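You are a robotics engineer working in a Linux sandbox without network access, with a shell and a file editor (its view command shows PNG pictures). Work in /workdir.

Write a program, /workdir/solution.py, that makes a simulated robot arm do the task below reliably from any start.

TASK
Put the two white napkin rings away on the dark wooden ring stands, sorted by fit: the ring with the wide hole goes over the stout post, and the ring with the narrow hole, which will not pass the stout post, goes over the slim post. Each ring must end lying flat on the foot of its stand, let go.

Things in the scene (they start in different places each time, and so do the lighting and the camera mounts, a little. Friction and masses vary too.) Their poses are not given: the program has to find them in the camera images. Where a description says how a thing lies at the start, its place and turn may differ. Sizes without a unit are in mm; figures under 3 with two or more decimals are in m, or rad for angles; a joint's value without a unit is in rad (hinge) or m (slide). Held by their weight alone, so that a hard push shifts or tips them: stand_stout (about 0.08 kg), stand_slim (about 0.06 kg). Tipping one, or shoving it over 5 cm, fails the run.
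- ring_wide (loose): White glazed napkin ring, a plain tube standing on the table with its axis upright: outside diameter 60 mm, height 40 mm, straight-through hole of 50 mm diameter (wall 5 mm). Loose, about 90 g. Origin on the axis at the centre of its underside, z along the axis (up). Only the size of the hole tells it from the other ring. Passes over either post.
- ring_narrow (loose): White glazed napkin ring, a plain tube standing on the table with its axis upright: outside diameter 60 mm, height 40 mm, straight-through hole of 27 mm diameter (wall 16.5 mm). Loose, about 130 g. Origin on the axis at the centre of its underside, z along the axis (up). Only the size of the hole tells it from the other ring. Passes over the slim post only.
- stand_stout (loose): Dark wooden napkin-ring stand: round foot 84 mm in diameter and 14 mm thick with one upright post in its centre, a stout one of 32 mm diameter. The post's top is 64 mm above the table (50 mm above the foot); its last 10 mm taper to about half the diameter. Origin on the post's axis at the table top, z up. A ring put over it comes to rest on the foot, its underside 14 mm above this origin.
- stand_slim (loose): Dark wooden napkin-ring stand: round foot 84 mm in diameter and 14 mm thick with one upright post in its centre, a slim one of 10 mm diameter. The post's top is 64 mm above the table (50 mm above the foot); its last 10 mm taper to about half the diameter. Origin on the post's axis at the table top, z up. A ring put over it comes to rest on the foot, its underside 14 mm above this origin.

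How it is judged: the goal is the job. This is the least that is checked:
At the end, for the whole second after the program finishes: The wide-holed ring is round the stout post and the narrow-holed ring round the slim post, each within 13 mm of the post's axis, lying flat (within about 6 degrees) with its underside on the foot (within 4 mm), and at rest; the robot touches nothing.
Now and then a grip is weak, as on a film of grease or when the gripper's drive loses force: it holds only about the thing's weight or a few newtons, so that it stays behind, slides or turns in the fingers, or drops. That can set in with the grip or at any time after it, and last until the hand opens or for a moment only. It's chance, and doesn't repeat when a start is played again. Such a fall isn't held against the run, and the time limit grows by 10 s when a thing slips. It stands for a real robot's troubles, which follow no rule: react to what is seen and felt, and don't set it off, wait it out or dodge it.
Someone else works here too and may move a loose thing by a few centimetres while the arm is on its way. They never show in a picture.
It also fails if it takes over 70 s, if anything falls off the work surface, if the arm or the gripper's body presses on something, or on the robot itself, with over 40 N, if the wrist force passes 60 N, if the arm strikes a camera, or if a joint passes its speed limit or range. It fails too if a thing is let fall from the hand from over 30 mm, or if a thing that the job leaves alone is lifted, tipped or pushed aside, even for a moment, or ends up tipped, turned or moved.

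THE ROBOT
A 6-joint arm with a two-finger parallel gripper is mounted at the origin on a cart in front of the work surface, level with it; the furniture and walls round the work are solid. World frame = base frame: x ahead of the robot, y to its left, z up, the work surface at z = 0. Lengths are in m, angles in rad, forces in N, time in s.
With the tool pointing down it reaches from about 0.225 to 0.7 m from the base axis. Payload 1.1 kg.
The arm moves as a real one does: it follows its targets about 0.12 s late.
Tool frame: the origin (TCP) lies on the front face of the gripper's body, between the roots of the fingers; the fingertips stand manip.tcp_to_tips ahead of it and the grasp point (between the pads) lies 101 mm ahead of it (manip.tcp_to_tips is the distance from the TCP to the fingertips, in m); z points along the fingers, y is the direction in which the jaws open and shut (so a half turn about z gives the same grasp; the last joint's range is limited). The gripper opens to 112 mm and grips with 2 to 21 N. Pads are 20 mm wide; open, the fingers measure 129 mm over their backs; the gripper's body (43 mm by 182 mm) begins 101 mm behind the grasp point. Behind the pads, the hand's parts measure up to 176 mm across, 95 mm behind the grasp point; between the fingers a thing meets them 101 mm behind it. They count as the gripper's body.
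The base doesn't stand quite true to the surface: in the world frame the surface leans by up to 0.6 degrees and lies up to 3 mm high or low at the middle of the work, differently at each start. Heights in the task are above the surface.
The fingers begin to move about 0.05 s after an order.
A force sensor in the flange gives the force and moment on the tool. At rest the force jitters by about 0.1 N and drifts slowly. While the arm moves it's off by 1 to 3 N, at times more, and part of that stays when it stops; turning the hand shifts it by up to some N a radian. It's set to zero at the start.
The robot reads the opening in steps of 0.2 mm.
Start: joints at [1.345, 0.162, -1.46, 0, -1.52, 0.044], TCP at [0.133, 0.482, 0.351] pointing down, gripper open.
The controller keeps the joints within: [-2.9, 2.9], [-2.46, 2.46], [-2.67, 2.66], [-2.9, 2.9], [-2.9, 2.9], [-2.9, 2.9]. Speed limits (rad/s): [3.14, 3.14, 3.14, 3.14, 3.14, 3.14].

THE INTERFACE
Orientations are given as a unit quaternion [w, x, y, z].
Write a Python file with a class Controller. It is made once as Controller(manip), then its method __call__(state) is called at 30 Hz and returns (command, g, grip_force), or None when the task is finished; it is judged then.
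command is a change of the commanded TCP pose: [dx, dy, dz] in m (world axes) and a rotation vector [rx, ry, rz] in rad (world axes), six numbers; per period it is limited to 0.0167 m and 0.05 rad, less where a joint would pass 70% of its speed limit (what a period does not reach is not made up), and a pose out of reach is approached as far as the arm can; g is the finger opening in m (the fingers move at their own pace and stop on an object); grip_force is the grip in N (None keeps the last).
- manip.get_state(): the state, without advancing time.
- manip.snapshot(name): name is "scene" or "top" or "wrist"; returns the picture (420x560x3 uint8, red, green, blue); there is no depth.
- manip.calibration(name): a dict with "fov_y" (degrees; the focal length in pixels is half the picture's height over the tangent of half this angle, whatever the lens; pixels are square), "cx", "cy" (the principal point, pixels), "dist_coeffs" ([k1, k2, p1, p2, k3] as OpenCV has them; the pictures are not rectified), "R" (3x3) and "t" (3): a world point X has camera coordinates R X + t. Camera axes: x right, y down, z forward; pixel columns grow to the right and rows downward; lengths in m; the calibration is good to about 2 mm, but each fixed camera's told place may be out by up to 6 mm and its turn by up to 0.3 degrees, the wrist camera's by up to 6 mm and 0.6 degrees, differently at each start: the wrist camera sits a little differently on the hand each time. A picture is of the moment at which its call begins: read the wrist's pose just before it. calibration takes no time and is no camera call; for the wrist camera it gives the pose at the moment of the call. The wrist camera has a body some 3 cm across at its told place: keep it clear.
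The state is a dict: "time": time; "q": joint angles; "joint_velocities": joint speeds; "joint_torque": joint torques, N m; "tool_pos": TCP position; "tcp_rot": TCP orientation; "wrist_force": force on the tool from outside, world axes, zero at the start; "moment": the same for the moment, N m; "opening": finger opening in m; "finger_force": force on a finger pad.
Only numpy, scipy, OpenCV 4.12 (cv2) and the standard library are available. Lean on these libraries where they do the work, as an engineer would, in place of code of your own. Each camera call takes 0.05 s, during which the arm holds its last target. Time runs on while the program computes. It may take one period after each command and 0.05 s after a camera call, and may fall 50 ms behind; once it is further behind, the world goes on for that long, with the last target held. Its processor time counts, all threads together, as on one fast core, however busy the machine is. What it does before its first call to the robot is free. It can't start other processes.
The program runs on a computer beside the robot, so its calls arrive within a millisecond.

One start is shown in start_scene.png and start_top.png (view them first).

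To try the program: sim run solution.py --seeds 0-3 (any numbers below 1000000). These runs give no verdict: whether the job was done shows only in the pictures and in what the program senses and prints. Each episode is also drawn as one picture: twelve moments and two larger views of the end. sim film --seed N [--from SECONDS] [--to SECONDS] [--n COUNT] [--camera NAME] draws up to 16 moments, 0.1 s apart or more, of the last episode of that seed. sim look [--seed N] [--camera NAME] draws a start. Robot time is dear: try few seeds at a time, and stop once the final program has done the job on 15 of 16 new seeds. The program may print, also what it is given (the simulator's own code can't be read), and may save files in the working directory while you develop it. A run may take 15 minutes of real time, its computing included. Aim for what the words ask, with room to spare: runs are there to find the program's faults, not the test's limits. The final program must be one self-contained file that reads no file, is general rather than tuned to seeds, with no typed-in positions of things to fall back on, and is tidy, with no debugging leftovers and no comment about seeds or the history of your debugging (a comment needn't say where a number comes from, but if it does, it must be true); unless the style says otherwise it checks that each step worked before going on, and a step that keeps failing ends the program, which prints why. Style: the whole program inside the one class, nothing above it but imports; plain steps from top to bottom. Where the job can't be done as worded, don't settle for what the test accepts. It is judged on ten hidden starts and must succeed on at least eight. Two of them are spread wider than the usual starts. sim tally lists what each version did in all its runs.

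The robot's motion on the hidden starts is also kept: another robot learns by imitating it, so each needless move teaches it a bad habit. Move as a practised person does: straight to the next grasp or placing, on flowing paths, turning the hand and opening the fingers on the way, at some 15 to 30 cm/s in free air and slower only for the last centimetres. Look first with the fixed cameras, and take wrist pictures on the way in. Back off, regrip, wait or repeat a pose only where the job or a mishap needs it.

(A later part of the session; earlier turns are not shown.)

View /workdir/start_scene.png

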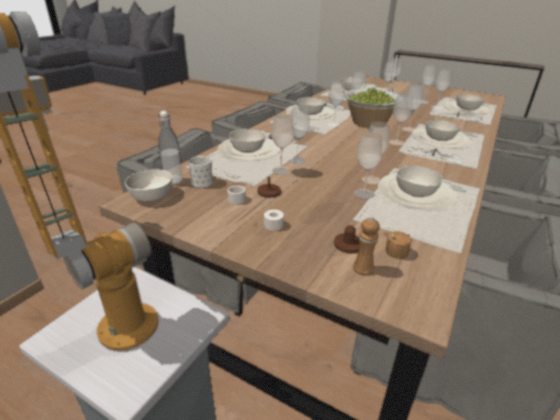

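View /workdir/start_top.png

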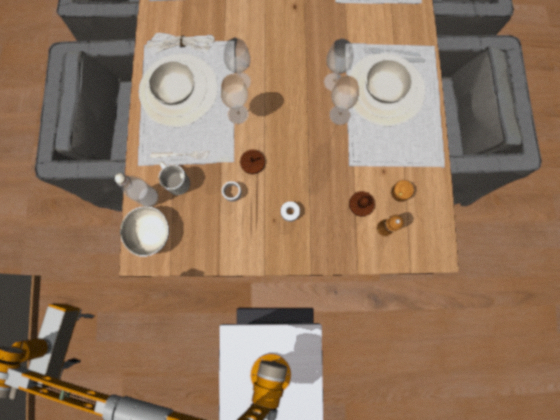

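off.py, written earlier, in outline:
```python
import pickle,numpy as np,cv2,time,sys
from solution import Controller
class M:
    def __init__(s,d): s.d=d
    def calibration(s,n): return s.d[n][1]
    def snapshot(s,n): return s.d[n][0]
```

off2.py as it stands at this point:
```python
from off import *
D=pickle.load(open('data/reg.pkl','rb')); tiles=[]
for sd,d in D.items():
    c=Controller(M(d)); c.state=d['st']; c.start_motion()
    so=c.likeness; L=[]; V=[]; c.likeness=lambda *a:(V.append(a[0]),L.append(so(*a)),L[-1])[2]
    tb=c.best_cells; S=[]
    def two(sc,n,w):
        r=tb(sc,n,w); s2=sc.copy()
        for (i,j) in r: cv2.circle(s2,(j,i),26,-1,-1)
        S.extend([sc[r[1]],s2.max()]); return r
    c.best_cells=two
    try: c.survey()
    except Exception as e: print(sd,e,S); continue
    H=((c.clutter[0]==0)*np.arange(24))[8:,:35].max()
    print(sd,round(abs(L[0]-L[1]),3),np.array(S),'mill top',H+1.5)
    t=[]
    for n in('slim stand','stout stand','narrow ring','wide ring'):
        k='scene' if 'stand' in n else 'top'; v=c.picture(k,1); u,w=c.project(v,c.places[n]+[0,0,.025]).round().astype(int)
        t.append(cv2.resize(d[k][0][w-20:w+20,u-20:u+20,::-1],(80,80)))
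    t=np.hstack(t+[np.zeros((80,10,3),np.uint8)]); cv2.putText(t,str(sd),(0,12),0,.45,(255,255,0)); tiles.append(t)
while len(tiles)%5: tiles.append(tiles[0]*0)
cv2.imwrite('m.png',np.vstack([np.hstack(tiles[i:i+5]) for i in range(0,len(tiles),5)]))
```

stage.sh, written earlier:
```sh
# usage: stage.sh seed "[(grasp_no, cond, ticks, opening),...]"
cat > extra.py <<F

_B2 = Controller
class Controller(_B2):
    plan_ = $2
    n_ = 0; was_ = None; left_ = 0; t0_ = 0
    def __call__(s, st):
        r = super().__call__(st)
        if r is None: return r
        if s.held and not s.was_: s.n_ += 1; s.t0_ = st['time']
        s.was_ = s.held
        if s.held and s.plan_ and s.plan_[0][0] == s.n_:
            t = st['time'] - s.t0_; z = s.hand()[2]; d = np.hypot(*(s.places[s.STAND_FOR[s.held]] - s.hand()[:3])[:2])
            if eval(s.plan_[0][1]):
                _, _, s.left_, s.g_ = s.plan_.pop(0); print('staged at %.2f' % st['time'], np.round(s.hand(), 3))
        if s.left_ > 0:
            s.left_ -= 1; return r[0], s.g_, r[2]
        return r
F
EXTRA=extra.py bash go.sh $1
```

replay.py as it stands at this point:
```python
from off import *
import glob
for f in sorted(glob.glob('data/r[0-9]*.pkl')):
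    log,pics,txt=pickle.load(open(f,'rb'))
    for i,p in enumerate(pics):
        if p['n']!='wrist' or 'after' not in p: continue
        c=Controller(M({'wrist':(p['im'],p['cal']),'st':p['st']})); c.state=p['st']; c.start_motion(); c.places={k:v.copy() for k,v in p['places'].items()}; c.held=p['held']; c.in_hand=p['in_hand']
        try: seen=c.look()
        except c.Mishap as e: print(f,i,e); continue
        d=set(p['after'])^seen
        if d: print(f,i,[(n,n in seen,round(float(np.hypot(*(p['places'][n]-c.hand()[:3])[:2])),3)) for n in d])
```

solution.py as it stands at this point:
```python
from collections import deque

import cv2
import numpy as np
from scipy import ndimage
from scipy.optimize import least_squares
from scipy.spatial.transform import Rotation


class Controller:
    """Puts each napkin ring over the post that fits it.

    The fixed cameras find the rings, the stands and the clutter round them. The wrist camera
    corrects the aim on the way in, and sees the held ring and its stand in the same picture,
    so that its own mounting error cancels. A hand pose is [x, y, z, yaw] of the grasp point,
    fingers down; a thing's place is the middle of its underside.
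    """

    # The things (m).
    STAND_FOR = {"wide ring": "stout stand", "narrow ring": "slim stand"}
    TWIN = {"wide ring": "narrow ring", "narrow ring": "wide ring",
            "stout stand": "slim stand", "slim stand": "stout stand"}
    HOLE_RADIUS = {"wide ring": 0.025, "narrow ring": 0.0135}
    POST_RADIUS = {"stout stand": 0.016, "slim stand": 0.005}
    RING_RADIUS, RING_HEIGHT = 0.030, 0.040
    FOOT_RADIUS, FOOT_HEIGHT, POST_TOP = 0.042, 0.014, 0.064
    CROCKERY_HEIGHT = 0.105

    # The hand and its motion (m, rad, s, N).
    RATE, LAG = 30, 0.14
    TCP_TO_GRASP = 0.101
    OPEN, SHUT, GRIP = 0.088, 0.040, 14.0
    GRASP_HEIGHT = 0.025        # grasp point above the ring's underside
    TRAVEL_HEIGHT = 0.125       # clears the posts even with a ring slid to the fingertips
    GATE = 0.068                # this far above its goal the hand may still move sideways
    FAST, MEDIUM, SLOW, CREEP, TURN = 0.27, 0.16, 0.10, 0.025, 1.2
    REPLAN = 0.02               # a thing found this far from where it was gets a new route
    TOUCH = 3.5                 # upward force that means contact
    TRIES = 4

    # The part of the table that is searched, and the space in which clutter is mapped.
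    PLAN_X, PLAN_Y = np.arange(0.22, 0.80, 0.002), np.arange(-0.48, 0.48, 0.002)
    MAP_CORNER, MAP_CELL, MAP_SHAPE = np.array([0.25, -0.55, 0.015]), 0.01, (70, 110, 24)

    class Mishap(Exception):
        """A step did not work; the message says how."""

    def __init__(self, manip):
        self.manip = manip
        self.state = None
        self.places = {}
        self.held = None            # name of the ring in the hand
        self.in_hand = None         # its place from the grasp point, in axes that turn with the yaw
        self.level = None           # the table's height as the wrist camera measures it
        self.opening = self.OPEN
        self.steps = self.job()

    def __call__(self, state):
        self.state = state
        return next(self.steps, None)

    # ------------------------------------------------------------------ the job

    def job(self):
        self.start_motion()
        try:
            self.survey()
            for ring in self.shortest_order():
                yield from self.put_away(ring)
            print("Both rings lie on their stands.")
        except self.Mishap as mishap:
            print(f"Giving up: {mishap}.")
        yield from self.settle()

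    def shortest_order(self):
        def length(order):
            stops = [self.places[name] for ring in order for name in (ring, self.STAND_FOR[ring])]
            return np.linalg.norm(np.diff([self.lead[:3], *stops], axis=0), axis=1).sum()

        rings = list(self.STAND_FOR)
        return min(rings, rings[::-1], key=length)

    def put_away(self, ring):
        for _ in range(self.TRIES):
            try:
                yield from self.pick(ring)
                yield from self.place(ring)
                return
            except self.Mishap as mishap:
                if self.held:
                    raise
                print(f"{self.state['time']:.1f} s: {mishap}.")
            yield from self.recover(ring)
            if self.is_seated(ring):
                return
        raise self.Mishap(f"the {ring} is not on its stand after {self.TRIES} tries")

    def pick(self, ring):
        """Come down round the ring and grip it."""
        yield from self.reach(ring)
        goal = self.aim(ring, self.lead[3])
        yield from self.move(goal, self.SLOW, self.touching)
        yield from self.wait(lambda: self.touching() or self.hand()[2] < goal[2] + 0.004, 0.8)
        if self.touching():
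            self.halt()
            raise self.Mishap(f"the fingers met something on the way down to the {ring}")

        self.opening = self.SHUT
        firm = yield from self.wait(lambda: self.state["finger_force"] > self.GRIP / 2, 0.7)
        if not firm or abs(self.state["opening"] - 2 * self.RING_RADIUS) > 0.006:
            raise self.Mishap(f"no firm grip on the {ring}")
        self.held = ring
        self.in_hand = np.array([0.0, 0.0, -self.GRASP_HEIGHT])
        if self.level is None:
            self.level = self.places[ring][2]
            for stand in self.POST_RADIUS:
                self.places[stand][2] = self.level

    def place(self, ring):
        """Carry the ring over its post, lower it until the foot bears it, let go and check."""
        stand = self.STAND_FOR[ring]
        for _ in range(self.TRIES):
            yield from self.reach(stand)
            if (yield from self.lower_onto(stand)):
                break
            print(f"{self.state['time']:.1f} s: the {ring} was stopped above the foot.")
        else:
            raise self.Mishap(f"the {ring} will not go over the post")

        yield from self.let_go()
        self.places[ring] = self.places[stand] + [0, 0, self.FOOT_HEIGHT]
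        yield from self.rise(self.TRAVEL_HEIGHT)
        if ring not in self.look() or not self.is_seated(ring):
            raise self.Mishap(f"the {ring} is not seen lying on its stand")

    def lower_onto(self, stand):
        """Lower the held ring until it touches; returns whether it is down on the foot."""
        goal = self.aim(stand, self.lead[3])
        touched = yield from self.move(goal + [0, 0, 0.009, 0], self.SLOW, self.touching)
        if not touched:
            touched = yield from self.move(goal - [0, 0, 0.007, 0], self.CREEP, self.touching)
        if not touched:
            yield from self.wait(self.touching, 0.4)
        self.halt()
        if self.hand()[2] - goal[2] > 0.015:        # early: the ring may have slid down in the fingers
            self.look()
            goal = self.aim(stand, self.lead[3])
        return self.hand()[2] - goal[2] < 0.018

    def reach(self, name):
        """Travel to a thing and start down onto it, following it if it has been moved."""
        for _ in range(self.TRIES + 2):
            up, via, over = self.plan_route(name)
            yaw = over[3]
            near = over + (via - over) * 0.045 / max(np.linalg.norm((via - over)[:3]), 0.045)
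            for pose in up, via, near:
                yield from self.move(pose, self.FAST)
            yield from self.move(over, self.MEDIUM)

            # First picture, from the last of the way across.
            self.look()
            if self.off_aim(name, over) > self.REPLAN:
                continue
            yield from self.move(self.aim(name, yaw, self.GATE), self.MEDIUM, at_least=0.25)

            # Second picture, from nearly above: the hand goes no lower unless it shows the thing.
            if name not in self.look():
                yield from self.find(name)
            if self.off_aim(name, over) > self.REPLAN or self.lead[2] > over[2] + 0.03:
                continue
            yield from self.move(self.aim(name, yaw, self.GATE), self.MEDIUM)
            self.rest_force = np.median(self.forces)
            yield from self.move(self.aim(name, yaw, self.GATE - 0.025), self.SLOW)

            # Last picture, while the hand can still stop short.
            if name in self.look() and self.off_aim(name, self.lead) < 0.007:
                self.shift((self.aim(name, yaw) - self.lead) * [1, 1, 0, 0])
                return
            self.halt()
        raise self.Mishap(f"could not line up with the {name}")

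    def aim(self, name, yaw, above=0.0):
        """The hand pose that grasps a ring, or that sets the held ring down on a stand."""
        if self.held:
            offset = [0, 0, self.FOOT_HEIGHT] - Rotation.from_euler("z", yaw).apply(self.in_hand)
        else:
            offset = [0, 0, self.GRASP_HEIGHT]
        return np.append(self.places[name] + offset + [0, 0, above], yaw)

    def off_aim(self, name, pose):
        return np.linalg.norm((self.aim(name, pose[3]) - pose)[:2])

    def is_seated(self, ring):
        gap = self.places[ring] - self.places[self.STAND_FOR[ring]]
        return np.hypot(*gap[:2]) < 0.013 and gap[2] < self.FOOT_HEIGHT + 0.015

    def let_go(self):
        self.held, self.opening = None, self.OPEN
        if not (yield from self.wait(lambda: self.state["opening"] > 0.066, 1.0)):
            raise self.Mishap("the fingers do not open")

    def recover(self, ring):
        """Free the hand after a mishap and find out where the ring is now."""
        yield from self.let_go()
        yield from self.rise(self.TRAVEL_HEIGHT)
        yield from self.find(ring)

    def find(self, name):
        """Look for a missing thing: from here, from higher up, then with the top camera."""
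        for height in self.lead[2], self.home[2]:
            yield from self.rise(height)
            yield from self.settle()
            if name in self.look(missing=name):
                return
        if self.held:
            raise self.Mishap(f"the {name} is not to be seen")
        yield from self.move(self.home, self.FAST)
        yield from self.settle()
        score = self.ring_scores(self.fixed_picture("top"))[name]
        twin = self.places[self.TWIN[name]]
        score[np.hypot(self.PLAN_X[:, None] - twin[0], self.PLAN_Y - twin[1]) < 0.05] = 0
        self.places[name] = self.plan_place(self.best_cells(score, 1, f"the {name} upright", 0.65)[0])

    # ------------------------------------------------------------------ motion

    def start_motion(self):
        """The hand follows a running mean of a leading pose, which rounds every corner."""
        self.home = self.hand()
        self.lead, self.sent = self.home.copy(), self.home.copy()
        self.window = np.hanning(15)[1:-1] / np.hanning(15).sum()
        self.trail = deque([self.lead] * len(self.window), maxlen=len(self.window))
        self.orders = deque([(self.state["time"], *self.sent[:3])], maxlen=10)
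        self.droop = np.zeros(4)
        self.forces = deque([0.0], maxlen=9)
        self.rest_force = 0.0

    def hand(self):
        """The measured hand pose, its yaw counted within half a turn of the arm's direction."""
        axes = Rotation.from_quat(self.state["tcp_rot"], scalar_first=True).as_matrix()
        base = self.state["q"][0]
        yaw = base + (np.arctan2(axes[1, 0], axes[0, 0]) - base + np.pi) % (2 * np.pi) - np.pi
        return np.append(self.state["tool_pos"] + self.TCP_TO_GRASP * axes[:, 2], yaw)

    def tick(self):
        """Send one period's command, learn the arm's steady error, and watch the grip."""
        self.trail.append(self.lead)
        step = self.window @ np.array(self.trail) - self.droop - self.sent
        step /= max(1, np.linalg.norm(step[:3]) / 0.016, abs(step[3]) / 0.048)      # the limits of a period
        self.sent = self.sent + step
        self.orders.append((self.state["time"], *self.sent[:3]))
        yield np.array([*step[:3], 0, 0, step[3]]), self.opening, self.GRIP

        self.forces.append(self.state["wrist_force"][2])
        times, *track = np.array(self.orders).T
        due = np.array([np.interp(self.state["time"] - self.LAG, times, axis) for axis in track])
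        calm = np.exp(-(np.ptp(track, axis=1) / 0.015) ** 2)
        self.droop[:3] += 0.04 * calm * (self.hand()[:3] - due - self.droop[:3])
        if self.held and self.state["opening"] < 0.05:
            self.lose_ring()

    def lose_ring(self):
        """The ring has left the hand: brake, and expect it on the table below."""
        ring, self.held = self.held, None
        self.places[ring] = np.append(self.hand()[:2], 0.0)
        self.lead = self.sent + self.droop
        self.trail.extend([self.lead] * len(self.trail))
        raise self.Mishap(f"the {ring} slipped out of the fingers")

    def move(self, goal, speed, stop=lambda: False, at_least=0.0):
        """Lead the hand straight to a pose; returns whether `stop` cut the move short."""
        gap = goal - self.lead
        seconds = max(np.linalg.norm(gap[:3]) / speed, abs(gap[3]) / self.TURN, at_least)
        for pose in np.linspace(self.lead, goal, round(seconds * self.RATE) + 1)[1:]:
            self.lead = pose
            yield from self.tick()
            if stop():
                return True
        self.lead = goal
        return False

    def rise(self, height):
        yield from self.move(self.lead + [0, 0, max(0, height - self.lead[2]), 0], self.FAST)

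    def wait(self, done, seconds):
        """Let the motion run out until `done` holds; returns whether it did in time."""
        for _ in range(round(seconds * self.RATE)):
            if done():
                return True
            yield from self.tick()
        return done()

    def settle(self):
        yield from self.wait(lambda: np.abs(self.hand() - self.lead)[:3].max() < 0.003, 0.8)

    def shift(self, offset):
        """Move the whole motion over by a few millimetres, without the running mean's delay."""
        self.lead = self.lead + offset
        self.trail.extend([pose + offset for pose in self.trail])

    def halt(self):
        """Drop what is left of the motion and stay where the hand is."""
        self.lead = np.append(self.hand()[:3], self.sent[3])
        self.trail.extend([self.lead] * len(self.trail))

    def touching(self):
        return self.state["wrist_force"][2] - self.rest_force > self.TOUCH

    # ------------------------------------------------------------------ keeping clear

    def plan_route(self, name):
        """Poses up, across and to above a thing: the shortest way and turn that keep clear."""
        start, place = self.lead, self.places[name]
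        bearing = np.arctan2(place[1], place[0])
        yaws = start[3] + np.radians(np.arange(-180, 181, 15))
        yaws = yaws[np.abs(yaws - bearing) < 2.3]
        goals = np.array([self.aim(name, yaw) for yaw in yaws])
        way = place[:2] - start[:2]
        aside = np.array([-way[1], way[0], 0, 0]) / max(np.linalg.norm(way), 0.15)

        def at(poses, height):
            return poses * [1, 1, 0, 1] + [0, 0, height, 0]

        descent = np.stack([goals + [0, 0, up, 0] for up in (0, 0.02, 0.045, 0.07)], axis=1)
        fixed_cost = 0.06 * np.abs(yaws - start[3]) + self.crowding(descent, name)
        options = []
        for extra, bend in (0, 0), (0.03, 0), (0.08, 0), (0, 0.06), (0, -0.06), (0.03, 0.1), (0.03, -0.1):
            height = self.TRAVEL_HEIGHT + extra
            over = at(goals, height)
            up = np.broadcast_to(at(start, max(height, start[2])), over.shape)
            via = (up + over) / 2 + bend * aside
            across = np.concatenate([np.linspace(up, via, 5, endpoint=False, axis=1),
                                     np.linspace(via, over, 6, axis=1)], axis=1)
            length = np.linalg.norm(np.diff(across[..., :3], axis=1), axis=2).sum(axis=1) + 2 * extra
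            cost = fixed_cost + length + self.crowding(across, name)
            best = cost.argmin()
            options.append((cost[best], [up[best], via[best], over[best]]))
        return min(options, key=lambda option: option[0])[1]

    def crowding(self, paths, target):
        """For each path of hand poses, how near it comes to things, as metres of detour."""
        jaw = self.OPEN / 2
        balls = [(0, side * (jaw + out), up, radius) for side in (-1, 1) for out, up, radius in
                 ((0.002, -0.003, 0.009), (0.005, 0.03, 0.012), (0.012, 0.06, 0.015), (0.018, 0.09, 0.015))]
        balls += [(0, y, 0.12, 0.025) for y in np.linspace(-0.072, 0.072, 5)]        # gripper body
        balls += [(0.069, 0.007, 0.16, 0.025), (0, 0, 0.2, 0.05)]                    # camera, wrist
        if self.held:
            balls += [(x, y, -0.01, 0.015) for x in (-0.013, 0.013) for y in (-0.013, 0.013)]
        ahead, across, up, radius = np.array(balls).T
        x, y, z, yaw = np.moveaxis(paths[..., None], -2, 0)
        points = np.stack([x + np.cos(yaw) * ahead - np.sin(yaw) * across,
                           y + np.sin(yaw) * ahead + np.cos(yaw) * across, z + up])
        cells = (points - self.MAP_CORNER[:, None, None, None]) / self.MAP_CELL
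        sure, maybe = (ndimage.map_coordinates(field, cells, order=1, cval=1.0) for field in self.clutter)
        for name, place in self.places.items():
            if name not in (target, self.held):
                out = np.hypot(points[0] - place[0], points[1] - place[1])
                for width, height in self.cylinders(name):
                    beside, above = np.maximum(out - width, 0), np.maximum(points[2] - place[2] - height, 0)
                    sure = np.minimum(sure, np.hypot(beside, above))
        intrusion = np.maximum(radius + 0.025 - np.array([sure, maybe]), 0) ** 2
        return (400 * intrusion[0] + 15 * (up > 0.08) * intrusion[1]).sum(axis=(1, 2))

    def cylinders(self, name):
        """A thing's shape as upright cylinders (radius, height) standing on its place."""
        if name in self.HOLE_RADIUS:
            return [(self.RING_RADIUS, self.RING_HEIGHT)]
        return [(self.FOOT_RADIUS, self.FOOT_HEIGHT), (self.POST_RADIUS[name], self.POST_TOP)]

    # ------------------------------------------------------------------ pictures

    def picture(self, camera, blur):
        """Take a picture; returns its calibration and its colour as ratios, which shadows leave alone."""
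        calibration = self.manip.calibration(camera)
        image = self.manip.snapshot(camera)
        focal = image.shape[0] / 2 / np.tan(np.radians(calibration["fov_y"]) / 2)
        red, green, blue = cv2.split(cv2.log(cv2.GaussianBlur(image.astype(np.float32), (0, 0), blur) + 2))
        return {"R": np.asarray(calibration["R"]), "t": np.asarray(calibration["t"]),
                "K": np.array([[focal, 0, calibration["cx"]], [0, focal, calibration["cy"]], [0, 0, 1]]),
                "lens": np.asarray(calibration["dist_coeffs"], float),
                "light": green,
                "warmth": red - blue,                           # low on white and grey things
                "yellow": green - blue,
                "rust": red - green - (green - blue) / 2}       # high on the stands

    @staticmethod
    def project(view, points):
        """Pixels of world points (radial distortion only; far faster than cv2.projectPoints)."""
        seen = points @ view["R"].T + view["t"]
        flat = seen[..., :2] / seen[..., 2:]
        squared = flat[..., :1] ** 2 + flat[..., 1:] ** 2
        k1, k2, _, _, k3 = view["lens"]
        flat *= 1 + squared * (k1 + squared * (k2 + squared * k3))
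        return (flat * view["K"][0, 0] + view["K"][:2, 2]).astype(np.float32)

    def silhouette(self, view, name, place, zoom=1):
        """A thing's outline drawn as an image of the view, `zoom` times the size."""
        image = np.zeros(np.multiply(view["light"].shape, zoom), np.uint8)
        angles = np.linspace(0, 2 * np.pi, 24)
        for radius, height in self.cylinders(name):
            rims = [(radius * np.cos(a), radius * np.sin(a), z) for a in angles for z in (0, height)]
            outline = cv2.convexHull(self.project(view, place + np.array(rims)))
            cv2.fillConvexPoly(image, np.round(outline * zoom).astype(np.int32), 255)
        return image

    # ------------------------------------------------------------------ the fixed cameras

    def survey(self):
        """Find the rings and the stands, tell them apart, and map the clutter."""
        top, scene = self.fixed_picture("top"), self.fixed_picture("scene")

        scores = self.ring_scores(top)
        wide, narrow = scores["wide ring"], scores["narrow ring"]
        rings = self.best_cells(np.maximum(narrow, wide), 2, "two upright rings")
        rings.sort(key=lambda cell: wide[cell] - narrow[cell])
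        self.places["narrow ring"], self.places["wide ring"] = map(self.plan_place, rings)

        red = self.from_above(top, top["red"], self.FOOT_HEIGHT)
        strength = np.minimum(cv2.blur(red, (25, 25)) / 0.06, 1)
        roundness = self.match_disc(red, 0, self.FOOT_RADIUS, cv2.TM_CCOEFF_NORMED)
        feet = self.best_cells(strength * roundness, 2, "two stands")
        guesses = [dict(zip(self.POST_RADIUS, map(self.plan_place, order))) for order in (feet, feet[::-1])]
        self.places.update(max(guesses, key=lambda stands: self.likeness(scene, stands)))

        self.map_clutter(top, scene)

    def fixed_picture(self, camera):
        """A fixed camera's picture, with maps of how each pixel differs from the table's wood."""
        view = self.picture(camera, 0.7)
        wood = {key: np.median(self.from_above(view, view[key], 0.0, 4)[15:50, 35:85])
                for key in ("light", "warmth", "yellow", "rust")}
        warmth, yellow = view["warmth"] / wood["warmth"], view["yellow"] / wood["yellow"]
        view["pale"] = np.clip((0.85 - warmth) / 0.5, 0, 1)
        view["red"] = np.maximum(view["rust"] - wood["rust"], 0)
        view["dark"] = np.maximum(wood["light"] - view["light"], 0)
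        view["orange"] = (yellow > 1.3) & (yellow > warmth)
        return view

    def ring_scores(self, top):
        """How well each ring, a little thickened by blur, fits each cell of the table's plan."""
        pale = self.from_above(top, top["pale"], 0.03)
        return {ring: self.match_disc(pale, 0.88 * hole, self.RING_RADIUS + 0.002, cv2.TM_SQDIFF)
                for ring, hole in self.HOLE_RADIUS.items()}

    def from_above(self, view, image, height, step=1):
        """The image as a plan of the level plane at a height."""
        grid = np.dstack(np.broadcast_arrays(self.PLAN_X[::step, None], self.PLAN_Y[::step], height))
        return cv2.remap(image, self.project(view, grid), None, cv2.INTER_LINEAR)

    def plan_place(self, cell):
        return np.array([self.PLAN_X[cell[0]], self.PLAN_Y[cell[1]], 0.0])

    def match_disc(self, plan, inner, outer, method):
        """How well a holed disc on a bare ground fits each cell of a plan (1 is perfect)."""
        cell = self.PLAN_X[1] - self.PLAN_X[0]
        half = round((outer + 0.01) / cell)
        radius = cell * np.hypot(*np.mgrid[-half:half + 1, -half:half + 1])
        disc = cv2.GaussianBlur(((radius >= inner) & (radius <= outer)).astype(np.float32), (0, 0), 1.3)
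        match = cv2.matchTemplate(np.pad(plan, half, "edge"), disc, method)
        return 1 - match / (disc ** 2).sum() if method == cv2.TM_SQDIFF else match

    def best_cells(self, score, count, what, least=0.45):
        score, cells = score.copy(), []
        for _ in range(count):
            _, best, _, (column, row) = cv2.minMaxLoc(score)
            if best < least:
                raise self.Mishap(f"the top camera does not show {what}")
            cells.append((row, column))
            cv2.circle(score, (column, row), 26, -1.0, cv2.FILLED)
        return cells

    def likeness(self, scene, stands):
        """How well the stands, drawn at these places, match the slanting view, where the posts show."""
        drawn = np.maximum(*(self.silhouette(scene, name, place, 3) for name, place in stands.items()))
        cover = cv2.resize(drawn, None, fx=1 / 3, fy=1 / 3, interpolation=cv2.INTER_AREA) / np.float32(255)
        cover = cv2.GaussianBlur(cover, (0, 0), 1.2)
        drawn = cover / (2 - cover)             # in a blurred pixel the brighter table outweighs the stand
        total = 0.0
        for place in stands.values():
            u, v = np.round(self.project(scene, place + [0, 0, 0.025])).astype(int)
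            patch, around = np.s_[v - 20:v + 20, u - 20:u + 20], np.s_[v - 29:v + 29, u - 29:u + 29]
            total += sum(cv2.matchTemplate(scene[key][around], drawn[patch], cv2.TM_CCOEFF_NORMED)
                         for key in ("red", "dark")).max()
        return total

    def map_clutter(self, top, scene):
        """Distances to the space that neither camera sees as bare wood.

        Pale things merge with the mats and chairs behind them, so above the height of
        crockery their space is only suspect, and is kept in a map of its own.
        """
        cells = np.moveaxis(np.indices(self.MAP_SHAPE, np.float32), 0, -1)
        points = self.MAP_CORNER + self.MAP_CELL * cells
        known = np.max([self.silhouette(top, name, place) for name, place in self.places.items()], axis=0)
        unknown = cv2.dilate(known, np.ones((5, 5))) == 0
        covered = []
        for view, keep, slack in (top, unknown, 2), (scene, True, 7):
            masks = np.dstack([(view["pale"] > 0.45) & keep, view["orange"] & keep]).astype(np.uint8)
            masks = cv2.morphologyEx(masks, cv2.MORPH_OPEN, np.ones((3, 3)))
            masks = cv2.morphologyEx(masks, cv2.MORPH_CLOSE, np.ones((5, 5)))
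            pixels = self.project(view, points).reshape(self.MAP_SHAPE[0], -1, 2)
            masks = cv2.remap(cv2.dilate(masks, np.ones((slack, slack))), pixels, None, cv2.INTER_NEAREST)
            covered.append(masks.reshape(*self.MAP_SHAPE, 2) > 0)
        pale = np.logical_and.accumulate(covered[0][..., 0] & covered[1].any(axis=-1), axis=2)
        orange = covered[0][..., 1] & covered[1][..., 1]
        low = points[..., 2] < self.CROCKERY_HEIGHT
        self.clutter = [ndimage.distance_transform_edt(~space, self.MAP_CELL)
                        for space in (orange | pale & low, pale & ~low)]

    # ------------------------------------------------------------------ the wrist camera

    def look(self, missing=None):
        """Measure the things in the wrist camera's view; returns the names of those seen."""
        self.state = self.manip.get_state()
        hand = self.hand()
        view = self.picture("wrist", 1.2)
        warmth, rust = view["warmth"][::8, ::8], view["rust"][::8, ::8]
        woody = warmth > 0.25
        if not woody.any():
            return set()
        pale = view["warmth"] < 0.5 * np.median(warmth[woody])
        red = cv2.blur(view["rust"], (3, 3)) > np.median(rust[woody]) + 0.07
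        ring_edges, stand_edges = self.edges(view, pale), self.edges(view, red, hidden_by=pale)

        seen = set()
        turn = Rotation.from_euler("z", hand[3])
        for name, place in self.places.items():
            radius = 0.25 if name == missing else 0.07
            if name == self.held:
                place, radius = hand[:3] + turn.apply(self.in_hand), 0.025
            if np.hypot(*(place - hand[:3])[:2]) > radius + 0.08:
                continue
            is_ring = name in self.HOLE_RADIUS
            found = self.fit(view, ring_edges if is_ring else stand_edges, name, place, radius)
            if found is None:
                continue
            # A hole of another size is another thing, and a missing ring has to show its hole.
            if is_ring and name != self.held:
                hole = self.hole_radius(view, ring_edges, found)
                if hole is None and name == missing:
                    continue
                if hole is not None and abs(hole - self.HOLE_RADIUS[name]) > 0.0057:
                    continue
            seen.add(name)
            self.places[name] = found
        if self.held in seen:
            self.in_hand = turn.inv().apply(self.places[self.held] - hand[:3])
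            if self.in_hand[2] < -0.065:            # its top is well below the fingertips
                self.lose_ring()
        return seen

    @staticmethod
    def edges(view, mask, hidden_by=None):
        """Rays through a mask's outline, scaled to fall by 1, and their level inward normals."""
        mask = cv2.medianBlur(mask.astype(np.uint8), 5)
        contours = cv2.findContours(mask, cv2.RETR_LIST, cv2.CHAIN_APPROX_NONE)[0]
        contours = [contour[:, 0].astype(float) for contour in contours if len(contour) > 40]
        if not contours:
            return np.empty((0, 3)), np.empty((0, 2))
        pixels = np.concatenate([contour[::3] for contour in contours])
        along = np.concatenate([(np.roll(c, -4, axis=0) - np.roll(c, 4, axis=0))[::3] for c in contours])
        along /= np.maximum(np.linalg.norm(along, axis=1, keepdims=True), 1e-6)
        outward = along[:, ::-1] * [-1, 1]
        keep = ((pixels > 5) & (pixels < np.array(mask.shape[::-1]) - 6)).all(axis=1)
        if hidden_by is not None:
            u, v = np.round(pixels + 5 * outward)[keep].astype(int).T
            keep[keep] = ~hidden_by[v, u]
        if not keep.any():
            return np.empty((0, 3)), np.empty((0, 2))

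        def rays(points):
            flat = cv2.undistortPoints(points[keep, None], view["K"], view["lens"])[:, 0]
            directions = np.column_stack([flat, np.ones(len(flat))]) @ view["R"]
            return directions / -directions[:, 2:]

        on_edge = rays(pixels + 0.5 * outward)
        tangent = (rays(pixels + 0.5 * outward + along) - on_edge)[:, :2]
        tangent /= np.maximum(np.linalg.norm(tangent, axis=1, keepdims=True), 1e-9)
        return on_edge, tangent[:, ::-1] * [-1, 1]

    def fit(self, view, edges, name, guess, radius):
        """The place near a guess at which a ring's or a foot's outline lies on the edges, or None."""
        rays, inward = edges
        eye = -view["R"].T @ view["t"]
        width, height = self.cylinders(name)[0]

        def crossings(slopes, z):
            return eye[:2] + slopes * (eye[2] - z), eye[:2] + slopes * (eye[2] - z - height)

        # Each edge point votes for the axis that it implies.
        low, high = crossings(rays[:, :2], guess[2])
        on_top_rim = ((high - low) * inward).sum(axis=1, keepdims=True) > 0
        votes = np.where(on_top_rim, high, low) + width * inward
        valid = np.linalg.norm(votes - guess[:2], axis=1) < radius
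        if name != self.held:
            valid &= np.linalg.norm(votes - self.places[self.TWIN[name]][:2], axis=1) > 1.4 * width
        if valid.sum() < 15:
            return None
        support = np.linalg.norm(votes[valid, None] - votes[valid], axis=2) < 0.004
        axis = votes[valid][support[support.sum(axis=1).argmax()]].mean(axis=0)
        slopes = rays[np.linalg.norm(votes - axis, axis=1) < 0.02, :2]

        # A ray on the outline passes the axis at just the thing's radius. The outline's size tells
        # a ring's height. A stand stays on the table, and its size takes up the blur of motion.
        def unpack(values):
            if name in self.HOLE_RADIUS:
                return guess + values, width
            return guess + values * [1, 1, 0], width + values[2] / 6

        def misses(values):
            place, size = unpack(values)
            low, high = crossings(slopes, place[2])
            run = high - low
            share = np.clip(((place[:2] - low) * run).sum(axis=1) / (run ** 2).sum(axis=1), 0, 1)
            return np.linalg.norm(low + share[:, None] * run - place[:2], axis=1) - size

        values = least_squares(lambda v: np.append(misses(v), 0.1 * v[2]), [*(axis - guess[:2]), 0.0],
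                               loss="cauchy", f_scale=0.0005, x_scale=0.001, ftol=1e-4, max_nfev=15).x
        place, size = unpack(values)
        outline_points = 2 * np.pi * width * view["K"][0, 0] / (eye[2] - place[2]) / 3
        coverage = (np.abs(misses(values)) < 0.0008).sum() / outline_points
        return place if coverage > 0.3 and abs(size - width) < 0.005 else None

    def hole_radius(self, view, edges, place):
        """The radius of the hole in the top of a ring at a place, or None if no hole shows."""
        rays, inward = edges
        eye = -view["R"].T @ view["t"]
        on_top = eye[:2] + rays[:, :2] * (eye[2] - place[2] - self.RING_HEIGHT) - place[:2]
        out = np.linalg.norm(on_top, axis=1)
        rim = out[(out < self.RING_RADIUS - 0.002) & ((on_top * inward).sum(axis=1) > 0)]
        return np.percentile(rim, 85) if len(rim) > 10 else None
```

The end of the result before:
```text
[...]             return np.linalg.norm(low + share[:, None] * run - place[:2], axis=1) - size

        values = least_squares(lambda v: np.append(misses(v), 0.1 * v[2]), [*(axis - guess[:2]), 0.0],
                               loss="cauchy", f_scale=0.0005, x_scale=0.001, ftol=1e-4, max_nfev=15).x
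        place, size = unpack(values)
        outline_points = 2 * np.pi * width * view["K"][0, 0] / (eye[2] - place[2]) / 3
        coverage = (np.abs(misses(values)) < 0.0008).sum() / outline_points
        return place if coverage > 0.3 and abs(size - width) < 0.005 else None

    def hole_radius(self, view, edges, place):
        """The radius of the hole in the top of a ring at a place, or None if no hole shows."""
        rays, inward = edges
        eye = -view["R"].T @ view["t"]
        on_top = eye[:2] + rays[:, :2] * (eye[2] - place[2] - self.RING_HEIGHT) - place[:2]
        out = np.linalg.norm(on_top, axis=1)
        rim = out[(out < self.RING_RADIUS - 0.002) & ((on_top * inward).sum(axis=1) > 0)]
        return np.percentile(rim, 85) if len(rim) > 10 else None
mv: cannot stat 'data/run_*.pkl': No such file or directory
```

```bash
cd /workdir; python3 - <<'E'
s=open('solution.py').read()
def rep(a,b):
    global s
    assert s.count(a)==1,(s.count(a),a)
    s=s.replace(a,b)
rep('''        self.opening = self.OPEN
        self.steps''','''        self.sought = set()         # rings that have already been sought with the top camera
        self.opening = self.OPEN
        self.steps''')
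rep('''        if self.held:
            raise self.Mishap(f"the {name} is not to be seen")
''','''        if self.held or name in self.sought:
            raise self.Mishap(f"the {name} is not to be seen upright")
        self.sought.add(name)
''')
rep("range(self.TRIES + 2)","range(self.TRIES)")
rep('''        wood = {key: np.median(self.from_above(view, view[key], 0.0, 4)[15:50, 35:85])
''','''        middle = np.s_[15:50, 35:85]        # of the coarse plan; mostly bare table
        wood = {key: np.median(self.from_above(view, view[key], 0.0, step=4)[middle])
''')
rep('''            # A hole of another size is another thing, and a missing ring has to show its hole.
            if is_ring and name != self.held:
                hole = self.hole_radius(view, ring_edges, found)
                if hole is None and name == missing:
                    continue
                if hole is not None and abs(hole - self.HOLE_RADIUS[name]) > 0.0057:
                    continue
''','''            # A ring is told from its twin by its hole; a missing one has to show it.
            if is_ring and name != self.held:
                told = self.ring_by_hole(view, ring_edges, found)
                if told == self.TWIN[name] or name == missing and told is None:
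                    continue
''')
rep('''    def hole_radius(self, view, edges, place):
        """The radius of the hole in the top of a ring at a place, or None if no hole shows."""''','''    def ring_by_hole(self, view, edges, place):
        """Which ring has the hole that shows at a place, or None if no hole shows."""''')
rep('''        return np.percentile(rim, 85) if len(rim) > 10 else None
''','''        if len(rim) < 10:
            return None
        return min(self.HOLE_RADIUS, key=lambda ring: abs(self.HOLE_RADIUS[ring] - np.percentile(rim, 85)))
''')
rep('''def best_cells(self, score, count, what, least=0.45):
''','''def best_cells(self, score, count, what, least=0.45):
        """The highest peaks of a plan of scores, some 5 cm or more apart."""
''')
rep('''        options = []
        for extra, bend in (0, 0), (0.03, 0), (0.08, 0), (0, 0.06), (0, -0.06), (0.03, 0.1), (0.03, -0.1):
''','''        options = []
        # The way across may be raised, or bent aside in its middle.
        for extra, bend in (0, 0), (0.03, 0), (0.08, 0), (0, 0.06), (0, -0.06), (0.03, 0.1), (0.03, -0.1):
''')
rep('''        jaw = self.OPEN / 2
''','''        # The hand as balls (ahead, across, up, radius), starting with the fingers.
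        jaw = self.OPEN / 2
''')
rep("        self.droop = np.zeros(4)\n","        self.droop = np.zeros(4)    # steady difference between the measured and the commanded pose\n")
rep("red - green - (green - blue) / 2}       # high","red - green - (green - blue) / 2}       # high")
rep('''"yellow": green - blue,
''','''"yellow": green - blue,                         # high on light, orange wood
''')
open('solution.py','w').write(s)
E
python3 - <<'E'
from off import *
import glob
n=bad=0
for f in sorted(glob.glob('data/r[0-9]*.pkl')):
    log,pics,txt=pickle.load(open(f,'rb'))
    for i,p in enumerate(pics):
        if p['n']!='wrist' or 'after' not in p or p['held']: continue
        c=Controller(M({'wrist':(p['im'],p['cal']),'st':p['st']})); c.state=p['st']; c.start_motion(); c.places={k:v.copy() for k,v in p['places'].items()}
        seen=c.look()
        for r in c.HOLE_RADIUS:
            if r in p['after'] and np.hypot(*(p['after'][r]-c.hand()[:3])[:2])<.05:
                n+=1
                if r not in seen: bad+=1; print(f,i,r)
print(n,bad)
E
python3 off2.py | awk '{print $2}' | sort -n | head -2;  cp m.png m2.png
bash stage.sh 7 "[(1,'d<0.07 and t>.7',7,.063)]"; sed -n 328,385p solution.py
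```

```text
152 0
0.061
0.106
seed 7: ran (17.45 s, 0.12 s of it while the program computed)
  peaks (forces smoothed over 0.04 s; joint_speed as a share of its limit): {'wrist_N': 2.65, 'joint_speed': 0.26}
  printed:
    staged at 5.67 [ 0.614 -0.067  0.125  1.307]
    6.2 s: the narrow ring slipped out of the fingers.
    16.0 s: the narrow ring is not to be seen upright.
    Giving up: the narrow ring is not to be seen upright.
seed 7 drawn, picture: /workdir/pics/film_36_7.png
        # The way across may be raised, or bent aside in its middle.
        for extra, bend in (0, 0), (0.03, 0), (0.08, 0), (0, 0.06), (0, -0.06), (0.03, 0.1), (0.03, -0.1):
            height = self.TRAVEL_HEIGHT + extra
            over = at(goals, height)
            up = np.broadcast_to(at(start, max(height, start[2])), over.shape)
            via = (up + over) / 2 + bend * aside
            across = np.concatenate([np.linspace(up, via, 5, endpoint=False, axis=1),
                                     np.linspace(via, over, 6, axis=1)], axis=1)
            length = np.linalg.norm(np.diff(across[..., :3], axis=1), axis=2).sum(axis=1) + 2 * extra
            cost = fixed_cost + length + self.crowding(across, name)
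            best = cost.argmin()
            options.append((cost[best], [up[best], via[best], over[best]]))
        return min(options, key=lambda option: option[0])[1]

    def crowding(self, paths, target):
        """For each path of hand poses, how near it comes to things, as metres of detour."""
        # The hand as balls (ahead, across, up, radius), starting with the fingers.
        jaw = self.OPEN / 2
        balls = [(0, side * (jaw + out), up, radius) for side in (-1, 1) for out, up, radius in
                 ((0.002, -0.003, 0.009), (0.005, 0.03, 0.012), (0.012, 0.06, 0.015), (0.018, 0.09, 0.015))]
        balls += [(0, y, 0.12, 0.025) for y in np.linspace(-0.072, 0.072, 5)]        # gripper body
        balls += [(0.069, 0.007, 0.16, 0.025), (0, 0, 0.2, 0.05)]                    # camera, wrist
        if self.held:
            balls += [(x, y, -0.01, 0.015) for x in (-0.013, 0.013) for y in (-0.013, 0.013)]
        ahead, across, up, radius = np.array(balls).T
        x, y, z, yaw = np.moveaxis(paths[..., None], -2, 0)
        points = np.stack([x + np.cos(yaw) * ahead - np.sin(yaw) * across,
                           y + np.sin(yaw) * ahead + np.cos(yaw) * across, z + up])
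        cells = (points - self.MAP_CORNER[:, None, None, None]) / self.MAP_CELL
        sure, maybe = (ndimage.map_coordinates(field, cells, order=1, cval=1.0) for field in self.clutter)
        for name, place in self.places.items():
            if name not in (target, self.held):
                out = np.hypot(points[0] - place[0], points[1] - place[1])
                for width, height in self.cylinders(name):
                    beside, above = np.maximum(out - width, 0), np.maximum(points[2] - place[2] - height, 0)
                    sure = np.minimum(sure, np.hypot(beside, above))
        intrusion = np.maximum(radius + 0.025 - np.array([sure, maybe]), 0) ** 2
        return (400 * intrusion[0] + 15 * (up > 0.08) * intrusion[1]).sum(axis=(1, 2))

    def cylinders(self, name):
        """A thing's shape as upright cylinders (radius, height) standing on its place."""
        if name in self.HOLE_RADIUS:
            return [(self.RING_RADIUS, self.RING_HEIGHT)]
        return [(self.FOOT_RADIUS, self.FOOT_HEIGHT), (self.POST_RADIUS[name], self.POST_TOP)]

    # ------------------------------------------------------------------ pictures

    def picture(self, camera, blur):
        """Take a picture; returns its calibration and its colour as ratios, which shadows leave alone."""
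        calibration = self.manip.calibration(camera)
        image = self.manip.snapshot(camera)
        focal = image.shape[0] / 2 / np.tan(np.radians(calibration["fov_y"]) / 2)
        red, green, blue = cv2.split(cv2.log(cv2.GaussianBlur(image.astype(np.float32), (0, 0), blur) + 2))
        return {"R": np.asarray(calibration["R"]), "t": np.asarray(calibration["t"]),
                "K": np.array([[focal, 0, calibration["cx"]], [0, focal, calibration["cy"]], [0, 0, 1]]),
                "lens": np.asarray(calibration["dist_coeffs"], float),
                "light": green,
                "warmth": red - blue,                           # low on white and grey things
```

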